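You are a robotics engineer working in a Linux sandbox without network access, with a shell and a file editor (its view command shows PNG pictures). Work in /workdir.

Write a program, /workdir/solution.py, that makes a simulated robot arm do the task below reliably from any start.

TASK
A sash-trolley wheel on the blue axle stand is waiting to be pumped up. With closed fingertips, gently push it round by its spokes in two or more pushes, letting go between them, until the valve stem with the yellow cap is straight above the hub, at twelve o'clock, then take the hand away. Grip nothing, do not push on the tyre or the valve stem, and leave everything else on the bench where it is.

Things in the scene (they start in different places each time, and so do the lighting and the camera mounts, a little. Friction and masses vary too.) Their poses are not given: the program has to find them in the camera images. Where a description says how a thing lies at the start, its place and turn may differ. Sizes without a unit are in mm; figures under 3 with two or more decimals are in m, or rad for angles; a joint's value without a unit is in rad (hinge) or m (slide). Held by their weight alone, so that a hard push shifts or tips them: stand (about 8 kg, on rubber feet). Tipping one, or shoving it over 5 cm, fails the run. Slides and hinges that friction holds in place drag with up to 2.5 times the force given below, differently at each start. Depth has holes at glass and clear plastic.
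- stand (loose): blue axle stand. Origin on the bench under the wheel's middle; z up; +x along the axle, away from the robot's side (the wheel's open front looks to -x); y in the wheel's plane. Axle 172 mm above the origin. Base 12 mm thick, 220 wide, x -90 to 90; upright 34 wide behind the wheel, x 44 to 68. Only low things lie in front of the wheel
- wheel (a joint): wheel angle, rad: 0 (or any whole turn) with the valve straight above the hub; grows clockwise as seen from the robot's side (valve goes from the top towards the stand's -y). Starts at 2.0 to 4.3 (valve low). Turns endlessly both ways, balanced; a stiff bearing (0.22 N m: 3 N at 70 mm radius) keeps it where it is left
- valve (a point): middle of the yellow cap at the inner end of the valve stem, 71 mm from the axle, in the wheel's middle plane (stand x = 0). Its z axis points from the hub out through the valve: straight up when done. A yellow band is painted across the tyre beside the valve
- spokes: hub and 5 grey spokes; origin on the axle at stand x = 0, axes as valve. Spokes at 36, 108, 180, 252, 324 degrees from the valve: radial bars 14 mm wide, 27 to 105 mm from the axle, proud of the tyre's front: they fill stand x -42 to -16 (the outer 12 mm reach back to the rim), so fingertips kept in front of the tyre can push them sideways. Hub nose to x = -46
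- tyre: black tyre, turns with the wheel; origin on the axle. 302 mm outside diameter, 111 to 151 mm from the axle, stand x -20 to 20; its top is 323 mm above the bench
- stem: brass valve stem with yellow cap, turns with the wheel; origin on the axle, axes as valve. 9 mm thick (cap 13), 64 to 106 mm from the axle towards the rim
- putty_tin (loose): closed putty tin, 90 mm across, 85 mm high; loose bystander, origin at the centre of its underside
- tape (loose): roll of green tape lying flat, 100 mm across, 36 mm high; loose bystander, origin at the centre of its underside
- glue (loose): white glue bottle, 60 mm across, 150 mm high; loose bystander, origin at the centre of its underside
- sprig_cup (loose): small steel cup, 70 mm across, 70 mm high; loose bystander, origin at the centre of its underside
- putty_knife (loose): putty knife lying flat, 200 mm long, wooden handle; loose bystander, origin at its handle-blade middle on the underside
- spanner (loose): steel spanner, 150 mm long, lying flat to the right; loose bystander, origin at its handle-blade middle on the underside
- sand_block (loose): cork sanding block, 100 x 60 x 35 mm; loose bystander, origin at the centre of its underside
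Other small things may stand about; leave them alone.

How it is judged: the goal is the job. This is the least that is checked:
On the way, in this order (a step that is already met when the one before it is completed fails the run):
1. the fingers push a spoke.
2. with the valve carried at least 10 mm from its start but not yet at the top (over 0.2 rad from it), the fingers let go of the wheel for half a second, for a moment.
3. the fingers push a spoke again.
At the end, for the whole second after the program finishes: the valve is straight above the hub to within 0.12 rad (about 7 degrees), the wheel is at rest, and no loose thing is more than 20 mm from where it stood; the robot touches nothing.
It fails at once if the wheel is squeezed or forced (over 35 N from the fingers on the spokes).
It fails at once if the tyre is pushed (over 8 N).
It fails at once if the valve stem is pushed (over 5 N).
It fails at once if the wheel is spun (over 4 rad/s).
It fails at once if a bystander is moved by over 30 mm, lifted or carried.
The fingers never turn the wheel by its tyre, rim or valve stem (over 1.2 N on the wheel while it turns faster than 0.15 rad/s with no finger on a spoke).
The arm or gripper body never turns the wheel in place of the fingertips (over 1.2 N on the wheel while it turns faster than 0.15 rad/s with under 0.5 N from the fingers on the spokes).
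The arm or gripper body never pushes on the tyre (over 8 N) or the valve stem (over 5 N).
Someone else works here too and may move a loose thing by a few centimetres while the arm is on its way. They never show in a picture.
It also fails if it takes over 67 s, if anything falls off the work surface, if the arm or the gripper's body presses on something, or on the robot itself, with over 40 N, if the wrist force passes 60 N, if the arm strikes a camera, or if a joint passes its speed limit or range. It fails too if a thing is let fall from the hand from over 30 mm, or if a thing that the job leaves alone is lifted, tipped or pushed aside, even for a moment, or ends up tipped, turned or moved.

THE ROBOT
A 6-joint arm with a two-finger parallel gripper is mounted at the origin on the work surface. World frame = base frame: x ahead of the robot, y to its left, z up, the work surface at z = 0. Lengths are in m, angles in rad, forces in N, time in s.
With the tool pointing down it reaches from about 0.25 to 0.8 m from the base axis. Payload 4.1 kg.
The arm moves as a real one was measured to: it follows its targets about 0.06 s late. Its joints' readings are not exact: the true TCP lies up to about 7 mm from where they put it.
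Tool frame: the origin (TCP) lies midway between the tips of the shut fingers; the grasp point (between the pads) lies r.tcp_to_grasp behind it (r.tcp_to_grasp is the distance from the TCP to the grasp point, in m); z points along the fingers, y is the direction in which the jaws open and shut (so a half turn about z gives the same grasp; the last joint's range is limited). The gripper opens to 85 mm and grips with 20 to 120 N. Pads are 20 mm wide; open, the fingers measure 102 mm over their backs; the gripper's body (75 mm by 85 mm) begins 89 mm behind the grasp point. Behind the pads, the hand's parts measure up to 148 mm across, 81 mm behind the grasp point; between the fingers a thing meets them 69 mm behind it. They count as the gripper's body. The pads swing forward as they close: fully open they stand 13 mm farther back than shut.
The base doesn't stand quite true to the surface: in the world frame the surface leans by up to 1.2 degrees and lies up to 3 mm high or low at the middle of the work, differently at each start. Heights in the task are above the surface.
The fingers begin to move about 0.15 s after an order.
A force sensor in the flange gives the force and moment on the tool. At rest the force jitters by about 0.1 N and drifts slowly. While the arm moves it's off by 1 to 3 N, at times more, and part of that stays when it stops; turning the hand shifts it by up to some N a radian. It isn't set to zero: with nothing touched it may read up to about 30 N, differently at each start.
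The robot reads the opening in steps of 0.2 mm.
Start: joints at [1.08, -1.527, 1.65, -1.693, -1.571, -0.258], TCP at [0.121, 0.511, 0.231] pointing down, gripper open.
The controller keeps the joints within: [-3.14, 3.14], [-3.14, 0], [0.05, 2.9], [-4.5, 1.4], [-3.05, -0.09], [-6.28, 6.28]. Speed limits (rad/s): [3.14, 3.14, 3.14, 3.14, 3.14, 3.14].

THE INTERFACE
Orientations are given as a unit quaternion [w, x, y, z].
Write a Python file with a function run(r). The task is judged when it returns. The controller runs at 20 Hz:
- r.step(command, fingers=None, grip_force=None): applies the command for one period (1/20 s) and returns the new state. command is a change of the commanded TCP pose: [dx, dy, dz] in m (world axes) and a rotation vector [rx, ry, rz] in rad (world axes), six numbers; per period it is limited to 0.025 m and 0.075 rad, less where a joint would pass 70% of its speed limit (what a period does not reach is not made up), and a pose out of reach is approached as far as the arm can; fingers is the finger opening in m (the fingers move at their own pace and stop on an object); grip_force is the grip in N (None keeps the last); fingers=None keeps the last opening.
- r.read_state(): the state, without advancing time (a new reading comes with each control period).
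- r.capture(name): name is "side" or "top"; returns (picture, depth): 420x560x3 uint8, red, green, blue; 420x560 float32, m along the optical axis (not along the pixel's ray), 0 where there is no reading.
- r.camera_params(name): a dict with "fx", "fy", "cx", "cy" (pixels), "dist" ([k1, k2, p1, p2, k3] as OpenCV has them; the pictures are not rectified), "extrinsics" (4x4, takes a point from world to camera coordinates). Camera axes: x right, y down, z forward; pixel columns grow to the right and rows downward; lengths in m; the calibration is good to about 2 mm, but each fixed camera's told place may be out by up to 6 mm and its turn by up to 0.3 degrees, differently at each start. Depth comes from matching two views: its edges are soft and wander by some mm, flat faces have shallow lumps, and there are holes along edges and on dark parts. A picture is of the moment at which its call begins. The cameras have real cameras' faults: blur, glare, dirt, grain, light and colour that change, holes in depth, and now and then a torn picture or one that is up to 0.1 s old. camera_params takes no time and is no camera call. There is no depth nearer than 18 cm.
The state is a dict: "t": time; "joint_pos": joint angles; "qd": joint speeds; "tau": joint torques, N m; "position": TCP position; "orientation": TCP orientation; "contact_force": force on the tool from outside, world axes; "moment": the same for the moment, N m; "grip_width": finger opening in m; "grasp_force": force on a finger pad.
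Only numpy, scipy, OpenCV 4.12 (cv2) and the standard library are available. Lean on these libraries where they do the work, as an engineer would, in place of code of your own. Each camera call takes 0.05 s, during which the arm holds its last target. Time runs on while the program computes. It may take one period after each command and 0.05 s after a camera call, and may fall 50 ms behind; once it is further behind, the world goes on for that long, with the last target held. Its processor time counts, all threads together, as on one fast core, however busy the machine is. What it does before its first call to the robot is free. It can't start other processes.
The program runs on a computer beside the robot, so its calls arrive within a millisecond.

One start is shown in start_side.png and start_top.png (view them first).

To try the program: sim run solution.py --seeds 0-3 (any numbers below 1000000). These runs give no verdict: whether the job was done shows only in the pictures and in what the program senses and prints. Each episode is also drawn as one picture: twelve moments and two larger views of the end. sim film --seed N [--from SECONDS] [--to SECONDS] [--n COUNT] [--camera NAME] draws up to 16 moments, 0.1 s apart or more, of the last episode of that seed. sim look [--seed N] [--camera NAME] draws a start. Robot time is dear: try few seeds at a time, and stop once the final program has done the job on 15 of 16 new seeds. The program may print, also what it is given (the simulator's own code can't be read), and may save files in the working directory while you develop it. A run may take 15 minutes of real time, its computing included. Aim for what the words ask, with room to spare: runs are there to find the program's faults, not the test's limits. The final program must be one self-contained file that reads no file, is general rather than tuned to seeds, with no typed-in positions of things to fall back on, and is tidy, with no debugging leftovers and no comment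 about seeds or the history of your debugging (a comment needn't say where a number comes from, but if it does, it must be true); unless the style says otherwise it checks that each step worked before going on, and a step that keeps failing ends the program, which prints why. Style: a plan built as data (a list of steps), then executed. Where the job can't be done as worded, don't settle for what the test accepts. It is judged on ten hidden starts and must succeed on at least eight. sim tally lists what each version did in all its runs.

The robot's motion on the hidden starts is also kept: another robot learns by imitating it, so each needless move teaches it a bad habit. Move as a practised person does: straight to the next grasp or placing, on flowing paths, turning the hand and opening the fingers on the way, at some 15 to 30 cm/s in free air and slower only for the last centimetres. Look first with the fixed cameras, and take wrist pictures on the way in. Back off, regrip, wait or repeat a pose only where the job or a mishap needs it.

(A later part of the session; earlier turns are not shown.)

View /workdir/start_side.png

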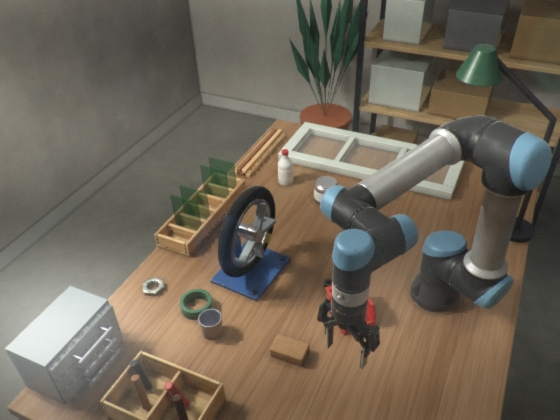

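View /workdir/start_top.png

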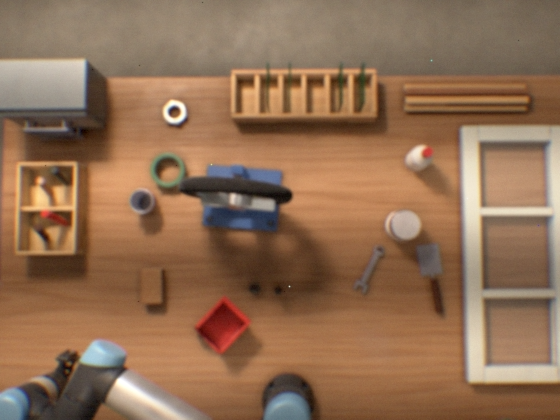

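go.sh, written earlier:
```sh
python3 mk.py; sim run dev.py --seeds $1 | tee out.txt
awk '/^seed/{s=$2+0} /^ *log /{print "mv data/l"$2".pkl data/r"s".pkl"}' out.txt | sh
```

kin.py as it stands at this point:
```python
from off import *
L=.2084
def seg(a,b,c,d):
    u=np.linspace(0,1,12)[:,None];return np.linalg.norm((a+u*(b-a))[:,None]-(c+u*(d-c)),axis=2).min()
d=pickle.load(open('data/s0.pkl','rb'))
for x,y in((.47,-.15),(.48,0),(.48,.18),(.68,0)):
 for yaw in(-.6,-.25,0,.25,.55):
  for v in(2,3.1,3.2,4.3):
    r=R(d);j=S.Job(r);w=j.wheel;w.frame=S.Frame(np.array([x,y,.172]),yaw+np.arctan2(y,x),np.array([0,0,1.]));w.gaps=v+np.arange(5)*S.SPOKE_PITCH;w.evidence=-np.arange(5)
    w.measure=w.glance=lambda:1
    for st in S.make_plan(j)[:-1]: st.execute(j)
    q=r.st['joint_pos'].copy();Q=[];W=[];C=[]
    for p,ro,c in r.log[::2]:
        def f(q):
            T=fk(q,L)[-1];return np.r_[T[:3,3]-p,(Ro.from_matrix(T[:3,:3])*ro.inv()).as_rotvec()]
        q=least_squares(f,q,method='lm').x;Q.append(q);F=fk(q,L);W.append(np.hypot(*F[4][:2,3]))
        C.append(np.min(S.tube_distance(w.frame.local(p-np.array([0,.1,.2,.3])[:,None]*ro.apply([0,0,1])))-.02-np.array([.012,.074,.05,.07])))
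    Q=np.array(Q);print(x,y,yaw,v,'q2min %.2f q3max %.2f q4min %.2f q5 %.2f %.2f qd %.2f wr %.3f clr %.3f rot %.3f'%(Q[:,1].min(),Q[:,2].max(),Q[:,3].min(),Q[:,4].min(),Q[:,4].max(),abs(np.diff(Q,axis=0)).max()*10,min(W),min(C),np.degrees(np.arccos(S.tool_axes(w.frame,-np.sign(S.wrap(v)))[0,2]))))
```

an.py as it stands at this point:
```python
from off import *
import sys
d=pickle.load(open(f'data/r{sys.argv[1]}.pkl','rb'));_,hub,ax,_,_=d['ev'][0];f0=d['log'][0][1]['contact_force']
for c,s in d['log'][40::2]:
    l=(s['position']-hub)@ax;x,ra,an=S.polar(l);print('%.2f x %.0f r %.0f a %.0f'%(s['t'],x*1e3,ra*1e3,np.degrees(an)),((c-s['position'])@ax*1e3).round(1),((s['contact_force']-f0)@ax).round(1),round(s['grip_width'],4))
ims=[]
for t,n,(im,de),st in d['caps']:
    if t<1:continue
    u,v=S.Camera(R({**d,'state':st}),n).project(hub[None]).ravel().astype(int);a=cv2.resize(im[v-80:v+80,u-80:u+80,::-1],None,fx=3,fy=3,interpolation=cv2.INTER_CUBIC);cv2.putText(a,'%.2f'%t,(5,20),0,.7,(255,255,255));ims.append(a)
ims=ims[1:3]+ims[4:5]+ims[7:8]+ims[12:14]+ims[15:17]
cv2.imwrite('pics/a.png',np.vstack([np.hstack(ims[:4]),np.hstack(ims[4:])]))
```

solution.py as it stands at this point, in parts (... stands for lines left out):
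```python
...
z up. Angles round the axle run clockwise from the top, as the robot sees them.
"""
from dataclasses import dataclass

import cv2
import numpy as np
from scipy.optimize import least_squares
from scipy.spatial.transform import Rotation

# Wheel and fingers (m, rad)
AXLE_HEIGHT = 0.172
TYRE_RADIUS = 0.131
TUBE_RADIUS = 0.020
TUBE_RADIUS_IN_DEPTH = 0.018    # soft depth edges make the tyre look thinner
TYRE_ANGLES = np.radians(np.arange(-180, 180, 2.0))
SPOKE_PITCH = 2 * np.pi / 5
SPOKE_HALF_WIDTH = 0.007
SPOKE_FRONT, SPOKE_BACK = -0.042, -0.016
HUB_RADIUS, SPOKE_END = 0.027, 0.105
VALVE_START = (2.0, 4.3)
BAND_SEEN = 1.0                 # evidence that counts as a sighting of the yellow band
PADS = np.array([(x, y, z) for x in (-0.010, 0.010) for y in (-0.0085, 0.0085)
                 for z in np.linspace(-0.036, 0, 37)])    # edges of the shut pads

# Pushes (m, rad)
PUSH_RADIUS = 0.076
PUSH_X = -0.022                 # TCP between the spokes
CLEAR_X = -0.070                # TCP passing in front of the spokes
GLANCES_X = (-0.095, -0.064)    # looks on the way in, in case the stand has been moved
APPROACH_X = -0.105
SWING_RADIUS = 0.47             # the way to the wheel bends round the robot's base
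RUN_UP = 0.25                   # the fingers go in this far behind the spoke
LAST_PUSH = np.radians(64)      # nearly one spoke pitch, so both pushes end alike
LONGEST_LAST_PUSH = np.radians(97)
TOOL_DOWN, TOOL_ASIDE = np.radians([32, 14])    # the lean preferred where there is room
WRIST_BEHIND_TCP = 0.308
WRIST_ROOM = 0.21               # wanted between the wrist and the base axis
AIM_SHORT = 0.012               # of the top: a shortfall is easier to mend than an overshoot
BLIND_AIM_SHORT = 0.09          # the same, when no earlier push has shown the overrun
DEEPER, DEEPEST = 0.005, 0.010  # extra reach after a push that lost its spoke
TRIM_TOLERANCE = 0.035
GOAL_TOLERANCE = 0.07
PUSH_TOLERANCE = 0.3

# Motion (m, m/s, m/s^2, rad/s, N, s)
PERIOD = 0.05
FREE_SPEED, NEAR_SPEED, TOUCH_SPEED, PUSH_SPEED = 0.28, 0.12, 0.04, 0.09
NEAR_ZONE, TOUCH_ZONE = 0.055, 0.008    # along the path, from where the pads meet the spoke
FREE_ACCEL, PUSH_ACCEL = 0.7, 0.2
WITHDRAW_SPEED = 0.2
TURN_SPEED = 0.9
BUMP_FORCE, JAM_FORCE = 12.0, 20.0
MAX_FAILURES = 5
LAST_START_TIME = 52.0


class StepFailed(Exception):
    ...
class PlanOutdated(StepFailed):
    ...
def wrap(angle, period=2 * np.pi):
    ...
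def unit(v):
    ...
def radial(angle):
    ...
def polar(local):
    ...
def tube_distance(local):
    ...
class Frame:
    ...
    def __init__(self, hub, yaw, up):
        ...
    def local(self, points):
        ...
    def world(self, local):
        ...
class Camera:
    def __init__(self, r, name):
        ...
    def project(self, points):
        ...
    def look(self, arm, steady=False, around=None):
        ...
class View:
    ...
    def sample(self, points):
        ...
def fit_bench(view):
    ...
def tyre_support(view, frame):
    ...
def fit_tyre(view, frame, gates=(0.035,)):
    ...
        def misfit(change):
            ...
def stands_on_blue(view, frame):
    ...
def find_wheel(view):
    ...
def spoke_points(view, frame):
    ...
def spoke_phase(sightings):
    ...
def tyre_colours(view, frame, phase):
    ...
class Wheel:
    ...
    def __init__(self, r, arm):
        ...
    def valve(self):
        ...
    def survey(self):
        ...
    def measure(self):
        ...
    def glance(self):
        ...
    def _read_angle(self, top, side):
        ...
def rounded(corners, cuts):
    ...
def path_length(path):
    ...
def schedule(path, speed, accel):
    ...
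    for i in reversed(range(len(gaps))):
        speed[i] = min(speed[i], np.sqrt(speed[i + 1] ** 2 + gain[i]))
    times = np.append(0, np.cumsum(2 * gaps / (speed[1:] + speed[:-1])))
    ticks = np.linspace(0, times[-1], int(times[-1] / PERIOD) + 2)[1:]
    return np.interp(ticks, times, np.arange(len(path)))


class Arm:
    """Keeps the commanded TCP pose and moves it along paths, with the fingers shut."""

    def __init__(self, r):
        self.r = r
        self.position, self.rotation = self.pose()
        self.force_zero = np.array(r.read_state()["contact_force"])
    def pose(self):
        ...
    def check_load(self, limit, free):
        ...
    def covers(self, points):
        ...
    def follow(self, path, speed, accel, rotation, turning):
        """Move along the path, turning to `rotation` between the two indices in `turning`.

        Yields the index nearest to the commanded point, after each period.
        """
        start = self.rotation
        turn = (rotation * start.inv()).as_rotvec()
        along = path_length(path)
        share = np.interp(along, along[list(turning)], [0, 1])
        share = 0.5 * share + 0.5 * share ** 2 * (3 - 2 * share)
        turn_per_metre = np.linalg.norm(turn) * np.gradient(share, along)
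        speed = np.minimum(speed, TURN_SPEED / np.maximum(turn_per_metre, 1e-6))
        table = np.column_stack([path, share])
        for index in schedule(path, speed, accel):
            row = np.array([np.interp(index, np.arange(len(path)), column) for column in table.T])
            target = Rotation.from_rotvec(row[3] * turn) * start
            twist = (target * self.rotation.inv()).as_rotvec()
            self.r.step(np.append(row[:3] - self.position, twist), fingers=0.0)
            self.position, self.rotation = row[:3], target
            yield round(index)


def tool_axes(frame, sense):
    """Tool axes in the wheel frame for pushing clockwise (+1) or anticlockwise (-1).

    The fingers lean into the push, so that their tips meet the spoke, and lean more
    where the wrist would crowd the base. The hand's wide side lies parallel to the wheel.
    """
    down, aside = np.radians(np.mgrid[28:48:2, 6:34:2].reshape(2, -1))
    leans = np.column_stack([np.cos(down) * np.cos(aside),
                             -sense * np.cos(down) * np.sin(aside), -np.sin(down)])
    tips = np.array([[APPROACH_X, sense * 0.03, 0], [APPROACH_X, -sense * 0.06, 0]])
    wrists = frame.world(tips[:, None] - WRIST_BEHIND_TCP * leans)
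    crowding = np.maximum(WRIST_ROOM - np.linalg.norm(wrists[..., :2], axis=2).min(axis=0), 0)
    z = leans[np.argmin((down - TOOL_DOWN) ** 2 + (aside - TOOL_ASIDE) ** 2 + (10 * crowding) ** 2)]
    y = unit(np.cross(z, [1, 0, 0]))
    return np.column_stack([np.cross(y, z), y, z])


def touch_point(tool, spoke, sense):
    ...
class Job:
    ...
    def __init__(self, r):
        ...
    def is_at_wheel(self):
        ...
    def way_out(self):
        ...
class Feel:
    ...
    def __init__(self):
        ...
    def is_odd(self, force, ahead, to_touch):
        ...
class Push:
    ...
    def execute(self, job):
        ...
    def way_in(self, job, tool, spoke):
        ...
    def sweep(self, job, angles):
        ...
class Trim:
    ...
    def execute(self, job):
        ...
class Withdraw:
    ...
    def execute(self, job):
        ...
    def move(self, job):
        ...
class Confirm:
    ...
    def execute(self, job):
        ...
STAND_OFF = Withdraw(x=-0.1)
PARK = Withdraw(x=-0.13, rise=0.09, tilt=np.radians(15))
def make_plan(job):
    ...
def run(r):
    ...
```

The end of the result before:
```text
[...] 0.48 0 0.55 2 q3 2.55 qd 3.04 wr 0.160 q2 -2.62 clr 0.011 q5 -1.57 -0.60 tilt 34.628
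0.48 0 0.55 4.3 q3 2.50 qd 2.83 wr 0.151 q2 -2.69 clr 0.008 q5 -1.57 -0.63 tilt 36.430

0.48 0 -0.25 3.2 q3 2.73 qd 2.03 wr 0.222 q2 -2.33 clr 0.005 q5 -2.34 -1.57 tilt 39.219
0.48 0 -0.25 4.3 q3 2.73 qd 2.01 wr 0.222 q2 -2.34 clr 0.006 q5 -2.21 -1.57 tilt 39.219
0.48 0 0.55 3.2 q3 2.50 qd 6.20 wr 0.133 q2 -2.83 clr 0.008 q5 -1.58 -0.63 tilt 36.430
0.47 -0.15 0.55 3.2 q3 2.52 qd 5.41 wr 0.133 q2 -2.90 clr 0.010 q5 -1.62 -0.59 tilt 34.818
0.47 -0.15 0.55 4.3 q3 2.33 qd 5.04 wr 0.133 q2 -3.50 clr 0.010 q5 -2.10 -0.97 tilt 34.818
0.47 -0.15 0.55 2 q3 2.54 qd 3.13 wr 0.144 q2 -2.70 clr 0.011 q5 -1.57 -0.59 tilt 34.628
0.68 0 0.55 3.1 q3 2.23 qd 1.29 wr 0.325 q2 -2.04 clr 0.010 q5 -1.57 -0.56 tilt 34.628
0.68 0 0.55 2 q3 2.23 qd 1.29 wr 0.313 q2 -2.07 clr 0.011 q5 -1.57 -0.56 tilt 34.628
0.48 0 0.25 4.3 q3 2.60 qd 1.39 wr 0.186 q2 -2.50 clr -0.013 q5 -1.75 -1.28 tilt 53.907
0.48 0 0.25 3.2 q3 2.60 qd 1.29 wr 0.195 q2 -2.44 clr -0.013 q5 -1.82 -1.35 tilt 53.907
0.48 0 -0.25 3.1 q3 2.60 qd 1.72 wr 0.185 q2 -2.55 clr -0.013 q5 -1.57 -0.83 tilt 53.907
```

```bash
cd /workdir; python3 - <<'E'
s=open('solution.py').read()
def rep(a,b):
    global s
    assert a in s,a
    s=s.replace(a,b)
def between(a,b,new):
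    global s
    s=s[:s.index(a)]+new+s[s.index(b):]
rep('WRIST_BEHIND_TCP = 0.308\n','''STEEPEST_LEAN = np.radians(46)  # from the axle; keeps the knuckles off the spokes
WRIST_BEHIND_TCP = 0.308
WRIST_OFFSET = 0.133            # of the wrist from the arm's plane
''')
rep('''    z = leans[np.argmin((down - TOOL_DOWN) ** 2 + (aside - TOOL_ASIDE) ** 2 + (10 * crowding) ** 2)]
''','''    cost = (down - TOOL_DOWN) ** 2 + (aside - TOOL_ASIDE) ** 2 + (10 * crowding) ** 2
    z = leans[np.argmin(np.where(leans[:, 0] > np.cos(STEEPEST_LEAN), cost, np.inf))]
''')
rep('''class Arm:''','''def wrist_track(path, rotations):
    """Where the wrist is, seen from above, for these TCP poses."""
    return (path - rotations.apply([0, 0, WRIST_BEHIND_TCP]))[:, :2]


def turn_along(path, start, end, turning):
    """A rotation for each path point, changing between the two indices in `turning`.

    The hand stays more upright on the way if the wrist would otherwise crowd the base.
    """
    along = path_length(path)
    share = np.interp(along, along[list(turning)], [0, 1])[:, None]
    eased = 0.5 * share + 0.5 * share ** 2 * (3 - 2 * share)
    direct = Rotation.from_rotvec(eased * (end * start.inv()).as_rotvec()) * start
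    righting = np.cross(direct.apply([0, 0, 1]), [0, 0, -1]) * np.sin(np.pi * share ** 2)
    for amount in np.linspace(0, 1, 6):
        rotations = Rotation.from_rotvec(amount * righting) * direct
        room = np.linalg.norm(wrist_track(path, rotations), axis=1)
        if room.min() > min(WRIST_ROOM, *room[list(turning)]) - 0.03:
            break
    return rotations


def turning_speed_limit(path, rotations):
    """Speed along the path that keeps the hand's and the base joint's turning moderate."""
    x, y = wrist_track(path, rotations).T
    base = np.unwrap(np.arctan2(y, x)) - np.arcsin(np.minimum(WRIST_OFFSET / np.hypot(x, y), 1))
    time = np.maximum((rotations[1:] * rotations[:-1].inv()).magnitude() / TURN_SPEED,
                      np.abs(np.diff(base)) / BASE_SPEED)
    return np.pad(np.diff(path_length(path)) / (time + 1e-9), (1, 0), mode="edge")


class Arm:''')
between('        start = self.rotation\n','def tool_axes','''        rotations = turn_along(path, self.rotation, rotation, turning)
        indices = schedule(path, np.minimum(speed, turning_speed_limit(path, rotations)), accel)
        knots = np.arange(len(path))
        positions = np.column_stack([np.interp(indices, knots, axis) for axis in path.T])
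        for index, position, target in zip(indices, positions, Slerp(knots, rotations)(indices)):
            twist = (target * self.rotation.inv()).as_rotvec()
            self.r.step(np.append(position - self.position, twist), fingers=0.0)
            self.position, self.rotation = position, target
            yield round(index)


''')
rep('TURN_SPEED = 0.9','TURN_SPEED, BASE_SPEED = 0.9, 1.2')
rep('import Rotation','import Rotation, Slerp')
open('solution.py','w').write(s)
E
sed -i 's/((.47,-.15),(.48,0),(.48,.18),(.68,0))/((.47,-.15),(.485,0),(.48,.18),(.68,0))/; s/C.append(np.min(S.tube.*/C.append(np.min(S.tube_distance(w.frame.local(p+ro.apply([[0,0,0],[0,.055,-.1],[0,-.055,-.1],[0,0,-.14],[0,0,-.2],[0,0,-.3]])))-.02-np.array([.012,.022,.022,.045,.045,.07])))/' kin.py
awk 'length>100' solution.py; python3 kin.py | awk '{print $1,$2,$3,$4,"q3",$8,"qd",$15,"wr",$17,"q2",$6,"clr",$19,"q5",$12,$13,"tilt",$21}' > k.txt; sort -k8 -r k.txt| head -6; echo; sort -k6 -r k.txt | head -2;  sort -k10 k.txt | head -4; sort -k14 -g k.txt | head -3
```

```text
0.485 0 0 2 q3 2.70 qd 3.13 wr 0.186 q2 -2.56 clr 0.025 q5 -1.57 -0.59 tilt 45.327
0.485 0 0 3.1 q3 2.70 qd 2.95 wr 0.207 q2 -2.45 clr 0.025 q5 -1.57 -0.59 tilt 45.327
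0.48 0.18 0.25 3.1 q3 2.68 qd 2.70 wr 0.226 q2 -2.37 clr 0.025 q5 -1.57 -0.59 tilt 37.958
0.47 -0.15 0.25 3.1 q3 2.68 qd 2.66 wr 0.197 q2 -2.49 clr 0.025 q5 -1.57 -0.56 tilt 38.159
0.47 -0.15 0.25 2 q3 2.68 qd 2.66 wr 0.195 q2 -2.51 clr 0.025 q5 -1.57 -0.56 tilt 38.159
0.47 -0.15 0 2 q3 2.67 qd 2.63 wr 0.196 q2 -2.51 clr 0.025 q5 -1.57 -0.67 tilt 45.911

0.485 0 0 3.2 q3 2.73 qd 1.85 wr 0.209 q2 -2.38 clr 0.025 q5 -2.19 -1.57 tilt 45.327
0.485 0 0 4.3 q3 2.73 qd 1.85 wr 0.199 q2 -2.38 clr 0.025 q5 -2.04 -1.57 tilt 45.327
0.485 0 -0.25 3.1 q3 2.58 qd 1.55 wr 0.171 q2 -2.58 clr 0.025 q5 -1.63 -1.15 tilt 44.324
0.485 0 0.25 2 q3 2.66 qd 2.53 wr 0.182 q2 -2.56 clr 0.025 q5 -1.57 -0.59 tilt 39.765
0.485 0 0.25 3.2 q3 2.58 qd 1.55 wr 0.183 q2 -2.55 clr 0.025 q5 -1.61 -0.83 tilt 44.324
0.47 -0.15 0 3.1 q3 2.67 qd 2.61 wr 0.183 q2 -2.56 clr 0.025 q5 -1.57 -0.66 tilt 45.911
0.47 -0.15 -0.25 2 q3 2.57 qd 1.55 wr 0.217 q2 -2.32 clr 0.025 q5 -1.74 -1.45 tilt 44.324
0.47 -0.15 -0.25 3.1 q3 2.56 qd 1.55 wr 0.188 q2 -2.50 clr 0.025 q5 -1.67 -1.20 tilt 44.324
0.47 -0.15 -0.25 3.2 q3 2.72 qd 2.10 wr 0.224 q2 -2.32 clr 0.025 q5 -2.33 -1.57 tilt 38.159
```

```bash
cd /workdir; python3 - <<'E'
s=open('solution.py').read()
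def rep(a,b):
    global s
    assert a in s,a
    s=s.replace(a,b)
def between(a,b,new):
    global s
    s=s[:s.index(a)]+new+s[s.index(b):]
between('WRIST_BEHIND_TCP = ','WRIST_ROOM =','')
rep('# Pushes (m, rad)','''# Arm (m)
SHOULDER_HEIGHT, UPPER_ARM, FOREARM, WRIST_LINK = 0.1625, 0.425, 0.3922, 0.0997
WRIST_OFFSET = 0.1333           # of the wrist from the arm's plane
WRIST_BEHIND_TCP = 0.308

# Pushes (m, rad)''')
rep('TURN_SPEED, BASE_SPEED = 0.9, 1.2','TURN_SPEED, JOINT_SPEED = 1.0, 1.6')
between('def wrist_track','def turn_along','''def wrist_track(path, rotations):
    """Where the wrist is for these TCP poses."""
    return path - rotations.apply([0, 0, WRIST_BEHIND_TCP])


def joint_track(path, rotations):
    """The first four joints' angles, up to constant offsets, for these TCP poses."""
    wrist = wrist_track(path, rotations)
    x, y, _ = wrist.T
    base = np.arctan2(y, x) - np.arcsin(np.minimum(WRIST_OFFSET / np.hypot(x, y), 1))
    outward = np.column_stack([np.cos(base), np.sin(base), np.zeros_like(base)])
    link = unit(np.cross(rotations.apply([0, 0, 1]), np.cross([0, 0, 1], outward)))
    end = wrist - WRIST_LINK * link
    out, up = np.sum(end * outward, axis=1), end[:, 2] - SHOULDER_HEIGHT
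    cosine = (out ** 2 + up ** 2 - UPPER_ARM ** 2 - FOREARM ** 2) / (2 * UPPER_ARM * FOREARM)
    elbow = np.arccos(np.clip(cosine, -1, 1))
    shoulder = -np.arctan2(up, out) - np.angle(UPPER_ARM + FOREARM * np.exp(1j * elbow))
    pitch = -np.arctan2(link[:, 2], np.sum(link * outward, axis=1))
    return np.unwrap(np.column_stack([base, shoulder, elbow, pitch - shoulder - elbow]), axis=0)


''')
rep('np.linalg.norm(wrist_track(path, rotations), axis=1)','np.linalg.norm(wrist_track(path, rotations)[:, :2], axis=1)')
between('''    """Speed along the path that keeps''','    return np.pad(np.diff','''    """Speed along the path that keeps the turning of the hand and the joints moderate."""
    time = np.maximum((rotations[1:] * rotations[:-1].inv()).magnitude() / TURN_SPEED,
                      np.abs(np.diff(joint_track(path, rotations).T)).max(axis=0) / JOINT_SPEED)
''')
open('solution.py','w').write(s)
E
awk 'length>100' solution.py; python3 kin.py | awk '{print $1,$2,$3,$4,"q3",$8,"qd",$15,"wr",$17,"q2",$6,"clr",$19}' > k.txt; sort -k8 -r k.txt| head -4; wc -l k.txt; md5sum solution.py; sim run solution.py --seeds 200-203 | grep -v drawn
```

```text
0.48 0.18 -0.6 4.3 q3 2.58 qd 1.61 wr 0.299 q2 -2.09 clr 0.025
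0.48 0.18 -0.6 3.2 q3 2.58 qd 1.61 wr 0.299 q2 -2.09 clr 0.025
0.48 0.18 0.25 2 q3 2.68 qd 1.61 wr 0.205 q2 -2.47 clr 0.025
0.485 0 0.55 3.1 q3 2.55 qd 1.61 wr 0.186 q2 -2.51 clr 0.025
80 k.txt
13d21c80787dec86d9097d98729378a1  solution.py
seed 200: ran (11.22 s, 0.07 s of it while the program computed)
  peaks (forces smoothed over 0.04 s; joint_speed as a share of its limit): {'wrist_N': 8.4, 'joint_speed': 0.5}
  printed:
    Done: the valve is +0.023 rad from the top.
seed 201: ran (12.02 s, 0.07 s of it while the program computed)
  peaks (forces smoothed over 0.04 s; joint_speed as a share of its limit): {'wrist_N': 9.09, 'joint_speed': 0.51}
  printed:
    Done: the valve is -0.002 rad from the top.
seed 202: ran (11.51 s, 0.06 s of it while the program computed)
  peaks (forces smoothed over 0.04 s; joint_speed as a share of its limit): {'wrist_N': 7.5, 'joint_speed': 0.5}
  printed:
    Done: the valve is -0.006 rad from the top.
seed 203: ran (12.31 s, 0.06 s of it while the program computed)
  peaks (forces smoothed over 0.04 s; joint_speed as a share of its limit): {'wrist_N': 10.53, 'joint_speed': 0.51}; upsets: ['stand was moved 23 mm at 5.1 s']
  printed:
    Step failed: the stand has been moved.
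    Done: the valve is +0.001 rad from the top.
4 run
```

```bash
cd /workdir; md5sum solution.py; sim run solution.py --seeds 204-209 | grep -v drawn
```

```text
13d21c80787dec86d9097d98729378a1  solution.py
seed 204: ran (11.01 s, 0.06 s of it while the program computed)
  peaks (forces smoothed over 0.04 s; joint_speed as a share of its limit): {'wrist_N': 10.33, 'joint_speed': 0.49}
  printed:
    Done: the valve is +0.028 rad from the top.
seed 205: ran (13.66 s, 0.06 s of it while the program computed)
  peaks (forces smoothed over 0.04 s; joint_speed as a share of its limit): {'wrist_N': 10.93, 'joint_speed': 0.51}; upsets: ['stand was moved 21 mm at 4.7 s']
  printed:
    Step failed: the stand has been moved.
    Done: the valve is -0.006 rad from the top.
seed 206: ran (12.77 s, 0.07 s of it while the program computed)
  peaks (forces smoothed over 0.04 s; joint_speed as a share of its limit): {'wrist_N': 16.07, 'joint_speed': 0.51}; upsets: ['stand was moved 22 mm at 5.8 s']
  printed:
    Step failed: the hand met 30 N.
    Done: the valve is -0.024 rad from the top.
seed 207: ran (15.56 s, 0.06 s of it while the program computed)
  peaks (forces smoothed over 0.04 s; joint_speed as a share of its limit): {'wrist_N': 7.58, 'joint_speed': 0.5}; upsets: ['stand was moved 16 mm at 2.5 s']
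  printed:
    Step failed: the stand has been moved.
    Step failed: the valve came to 2.41 rad, not 1.12.
    Done: the valve is -0.003 rad from the top.
seed 208: ran (11.26 s, 0.06 s of it while the program computed)
  peaks (forces smoothed over 0.04 s; joint_speed as a share of its limit): {'wrist_N': 9.68, 'joint_speed': 0.51}
  printed:
    Done: the valve is +0.002 rad from the top.
seed 209: ran (11.5 s)
  peaks (forces smoothed over 0.04 s; joint_speed as a share of its limit): {'wrist_N': 8.58, 'joint_speed': 0.5}
  printed:
    Done: the valve is +0.011 rad from the top.
6 run
```

```bash
cd /workdir; sim run solution.py --seeds 210-215 | grep -v drawn; python3 - <<'E'
import cv2,glob,numpy as np
ims=[]
for s in range(200,216):
    im=cv2.imread(glob.glob(f'pics/film_*_{s}.png')[0])[760:1100,700:1100].copy();cv2.putText(im,str(s),(5,22),0,.8,(0,255,255),2);ims.append(im)
cv2.imwrite('pics/a.png',cv2.resize(np.vstack([np.hstack(ims[i:i+4]) for i in range(0,16,4)]),None,fx=1.25,fy=1.25))
E
sim tally | tail -25
```

View /workdir/pics/a.png

```text
seed 210: ran (13.81 s, 0.06 s of it while the program computed)
  peaks (forces smoothed over 0.04 s; joint_speed as a share of its limit): {'wrist_N': 11.92, 'joint_speed': 0.51}; upsets: ['stand was moved 23 mm at 4.2 s']
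  printed:
    Step failed: the stand has been moved.
    Done: the valve is -0.038 rad from the top.
seed 211: ran (15.21 s, 0.11 s of it while the program computed)
  peaks (forces smoothed over 0.04 s; joint_speed as a share of its limit): {'wrist_N': 6.2, 'joint_speed': 0.49}; upsets: ['stand was moved 22 mm at 5.1 s']
  printed:
    Step failed: the stand has been moved.
    Done: the valve is -0.029 rad from the top.
seed 212: ran (11.42 s, 0.07 s of it while the program computed)
  peaks (forces smoothed over 0.04 s; joint_speed as a share of its limit): {'wrist_N': 8.47, 'joint_speed': 0.51}
  printed:
    Done: the valve is -0.020 rad from the top.
seed 213: ran (11.62 s, 0.07 s of it while the program computed)
  peaks (forces smoothed over 0.04 s; joint_speed as a share of its limit): {'wrist_N': 7.8, 'joint_speed': 0.51}
  printed:
    Done: the valve is +0.006 rad from the top.
seed 214: ran (13.05 s, 0.05 s of it while the program computed)
  peaks (forces smoothed over 0.04 s; joint_speed as a share of its limit): {'wrist_N': 5.57, 'joint_speed': 0.5}; upsets: ['stand was moved 24 mm at 3.7 s']
  printed:
    Step failed: the stand has been moved.
    Done: the valve is -0.018 rad from the top.
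seed 215: ran (16.95 s, 0.05 s of it while the program computed)
  peaks (forces smoothed over 0.04 s; joint_speed as a share of its limit): {'wrist_N': 8.53, 'joint_speed': 0.5}; upsets: ['stand was moved 25 mm at 3.3 s']
  printed:
    Step failed: the stand has been moved.
    Step failed: the valve came to 2.43 rad, not 1.12.
    Step failed: the valve came to -0.10 rad, not 1.12.
    Done: the valve is -0.011 rad from the top.
6 run
version 1, cap.py: 6 runs, on seeds 0-5; peak wrist force 0 N, highest fall 0 mm, largest shift of a thing to be left alone 0 mm
version 2, dev.py: 1 runs, on seeds 0; peak wrist force 11 N, highest fall 0 mm, largest shift of a thing to be left alone 0 mm
version 3, dev.py: 5 runs, on seeds 1-5; peak wrist force 11 N, highest fall 0 mm, largest shift of a thing to be left alone 0 mm
version 4, dev.py: 7 runs, on seeds 2,6-11; peak wrist force 16 N, highest fall 0 mm, largest shift of a thing to be left alone 0 mm
version 5, f1.py: 1 runs, on seeds 3; peak wrist force 8 N, highest fall 0 mm, largest shift of a thing to be left alone 0 mm
version 6, solution.py: 4 runs, on seeds 100-103; peak wrist force 12 N, highest fall 0 mm, largest shift of a thing to be left alone 0 mm
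version 7, dev.py: 2 runs, on seeds 102-103; peak wrist force 11 N, highest fall 0 mm, largest shift of a thing to be left alone 0 mm
version 8, solution.py as it stands: 16 runs, on seeds 200-215; peak wrist force 16 N, highest fall 0 mm, largest shift of a thing to be left alone 0 mm
```

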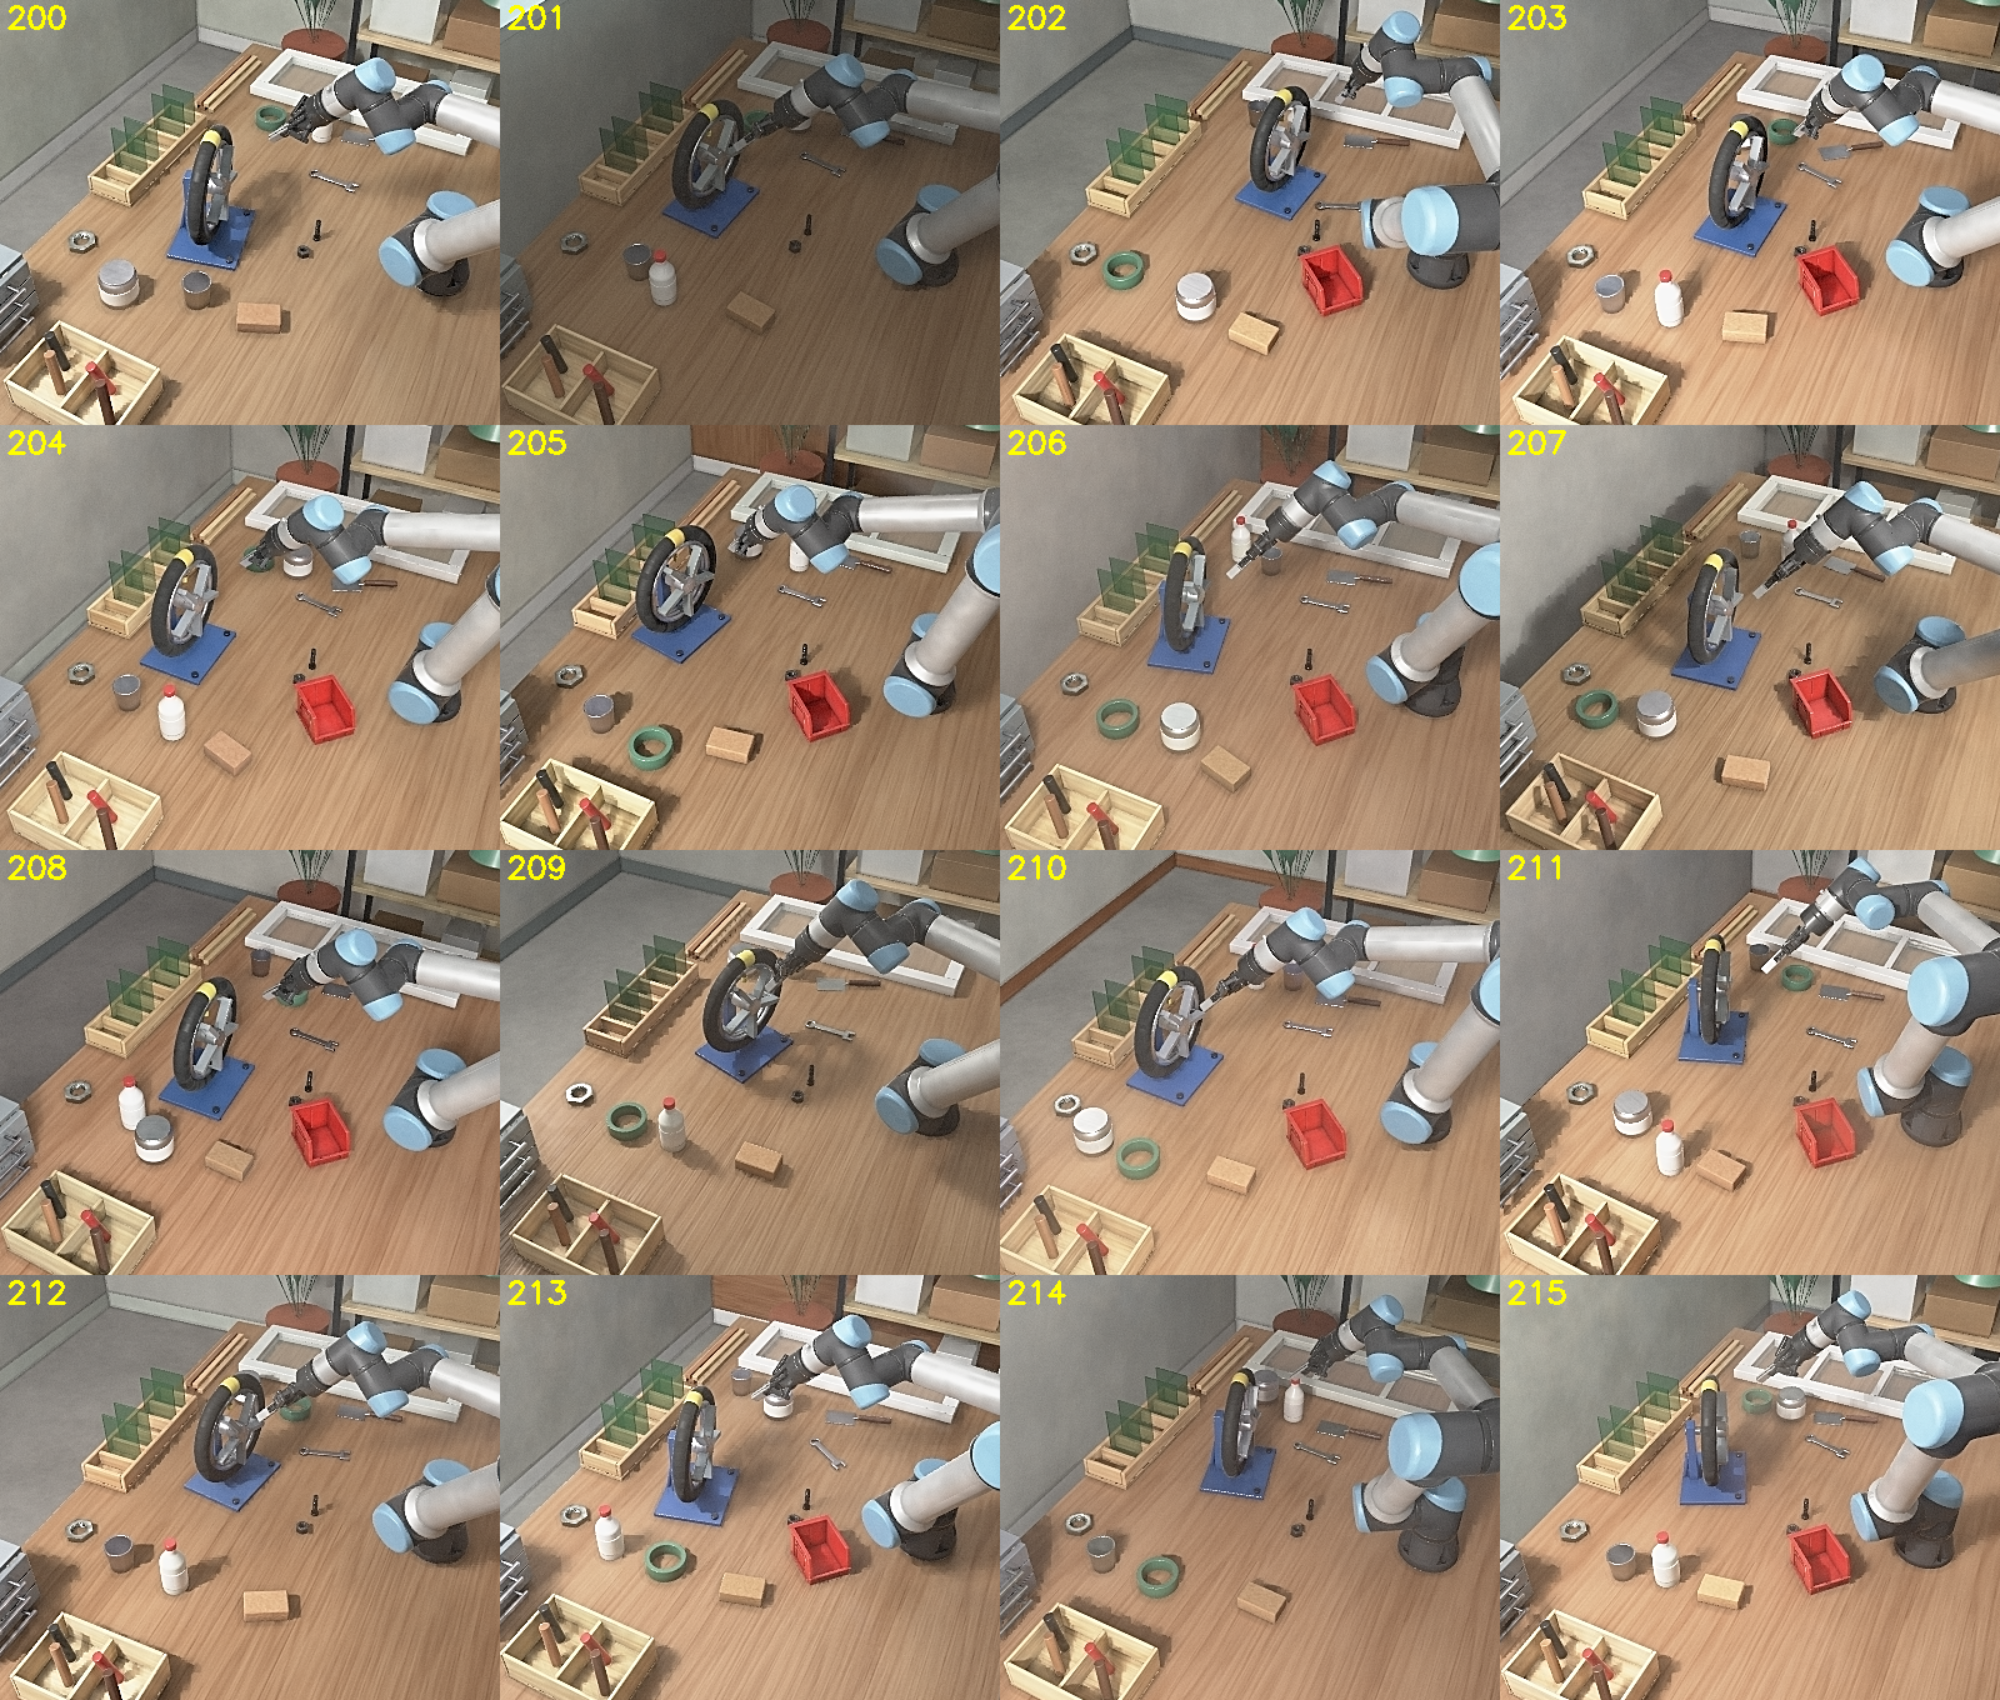

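```bash
cd /workdir; a=$(sim film --seed 215 --from 5.5 --to 15 --n 12 --camera top | awk '{print $NF}'); b=$(sim film --seed 206 --from 5.6 --to 6.1 --n 6 --camera side | awk '{print $NF}'); cp $a pics/a.png; cp $b pics/b.png; rm -rf f1.py dev.py cap.py p.py v*.py k.txt out.txt an.py fo.py kin.py off.py mk.py go.sh data __pycache__; grep -n -i -E 'seed|debug|open\(|pickle' solution.py; for c in $(grep -oE '\b[A-Z][A-Z_]{3,}\b' solution.py | sort | uniq -u); do echo once $c; done; md5sum solution.py; ls
```

View /workdir/pics/a.png

View /workdir/pics/b.png

```text
once INTER_LINEAR
once INTER_NEAREST
13d21c80787dec86d9097d98729378a1  solution.py
pics
solution.py
start_side.png
start_top.png
```

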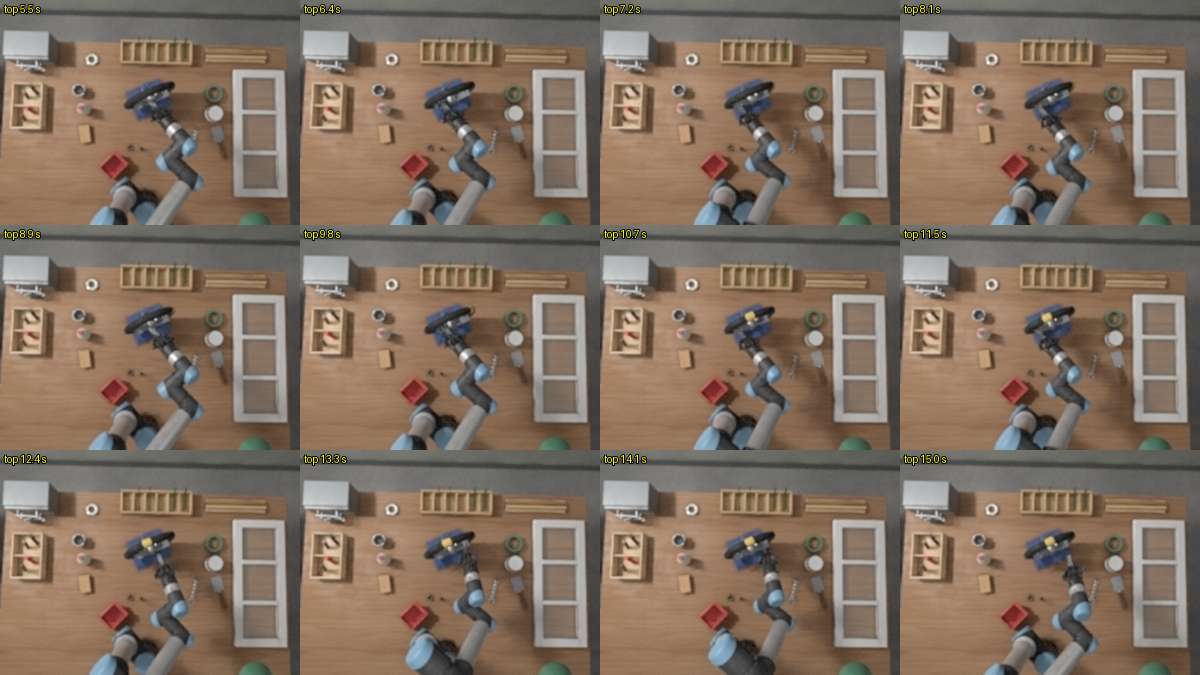

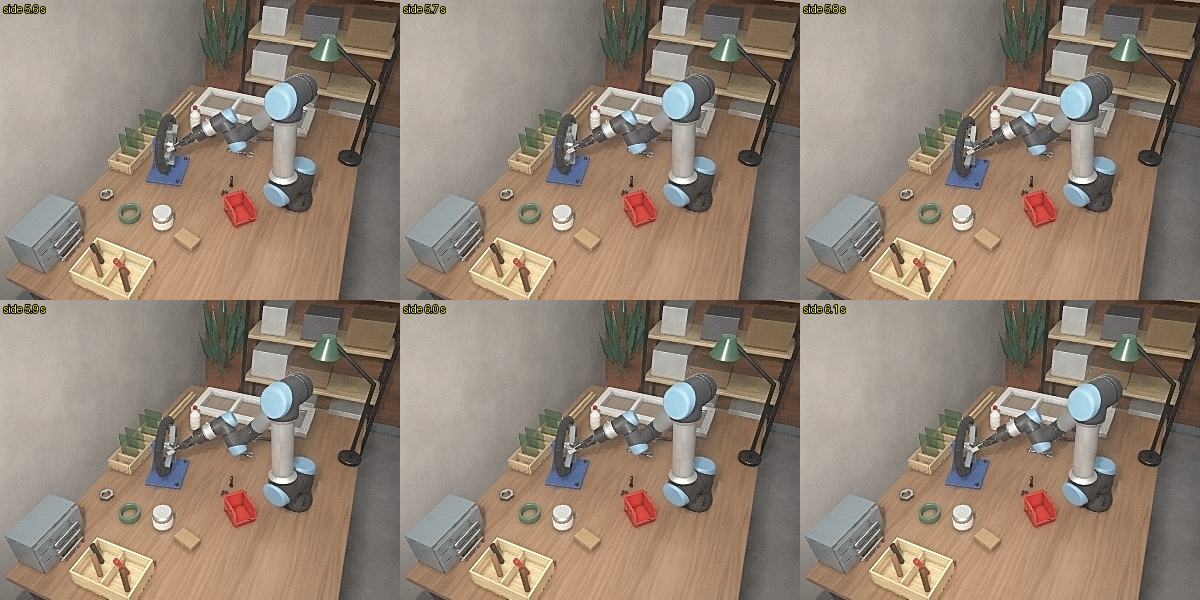

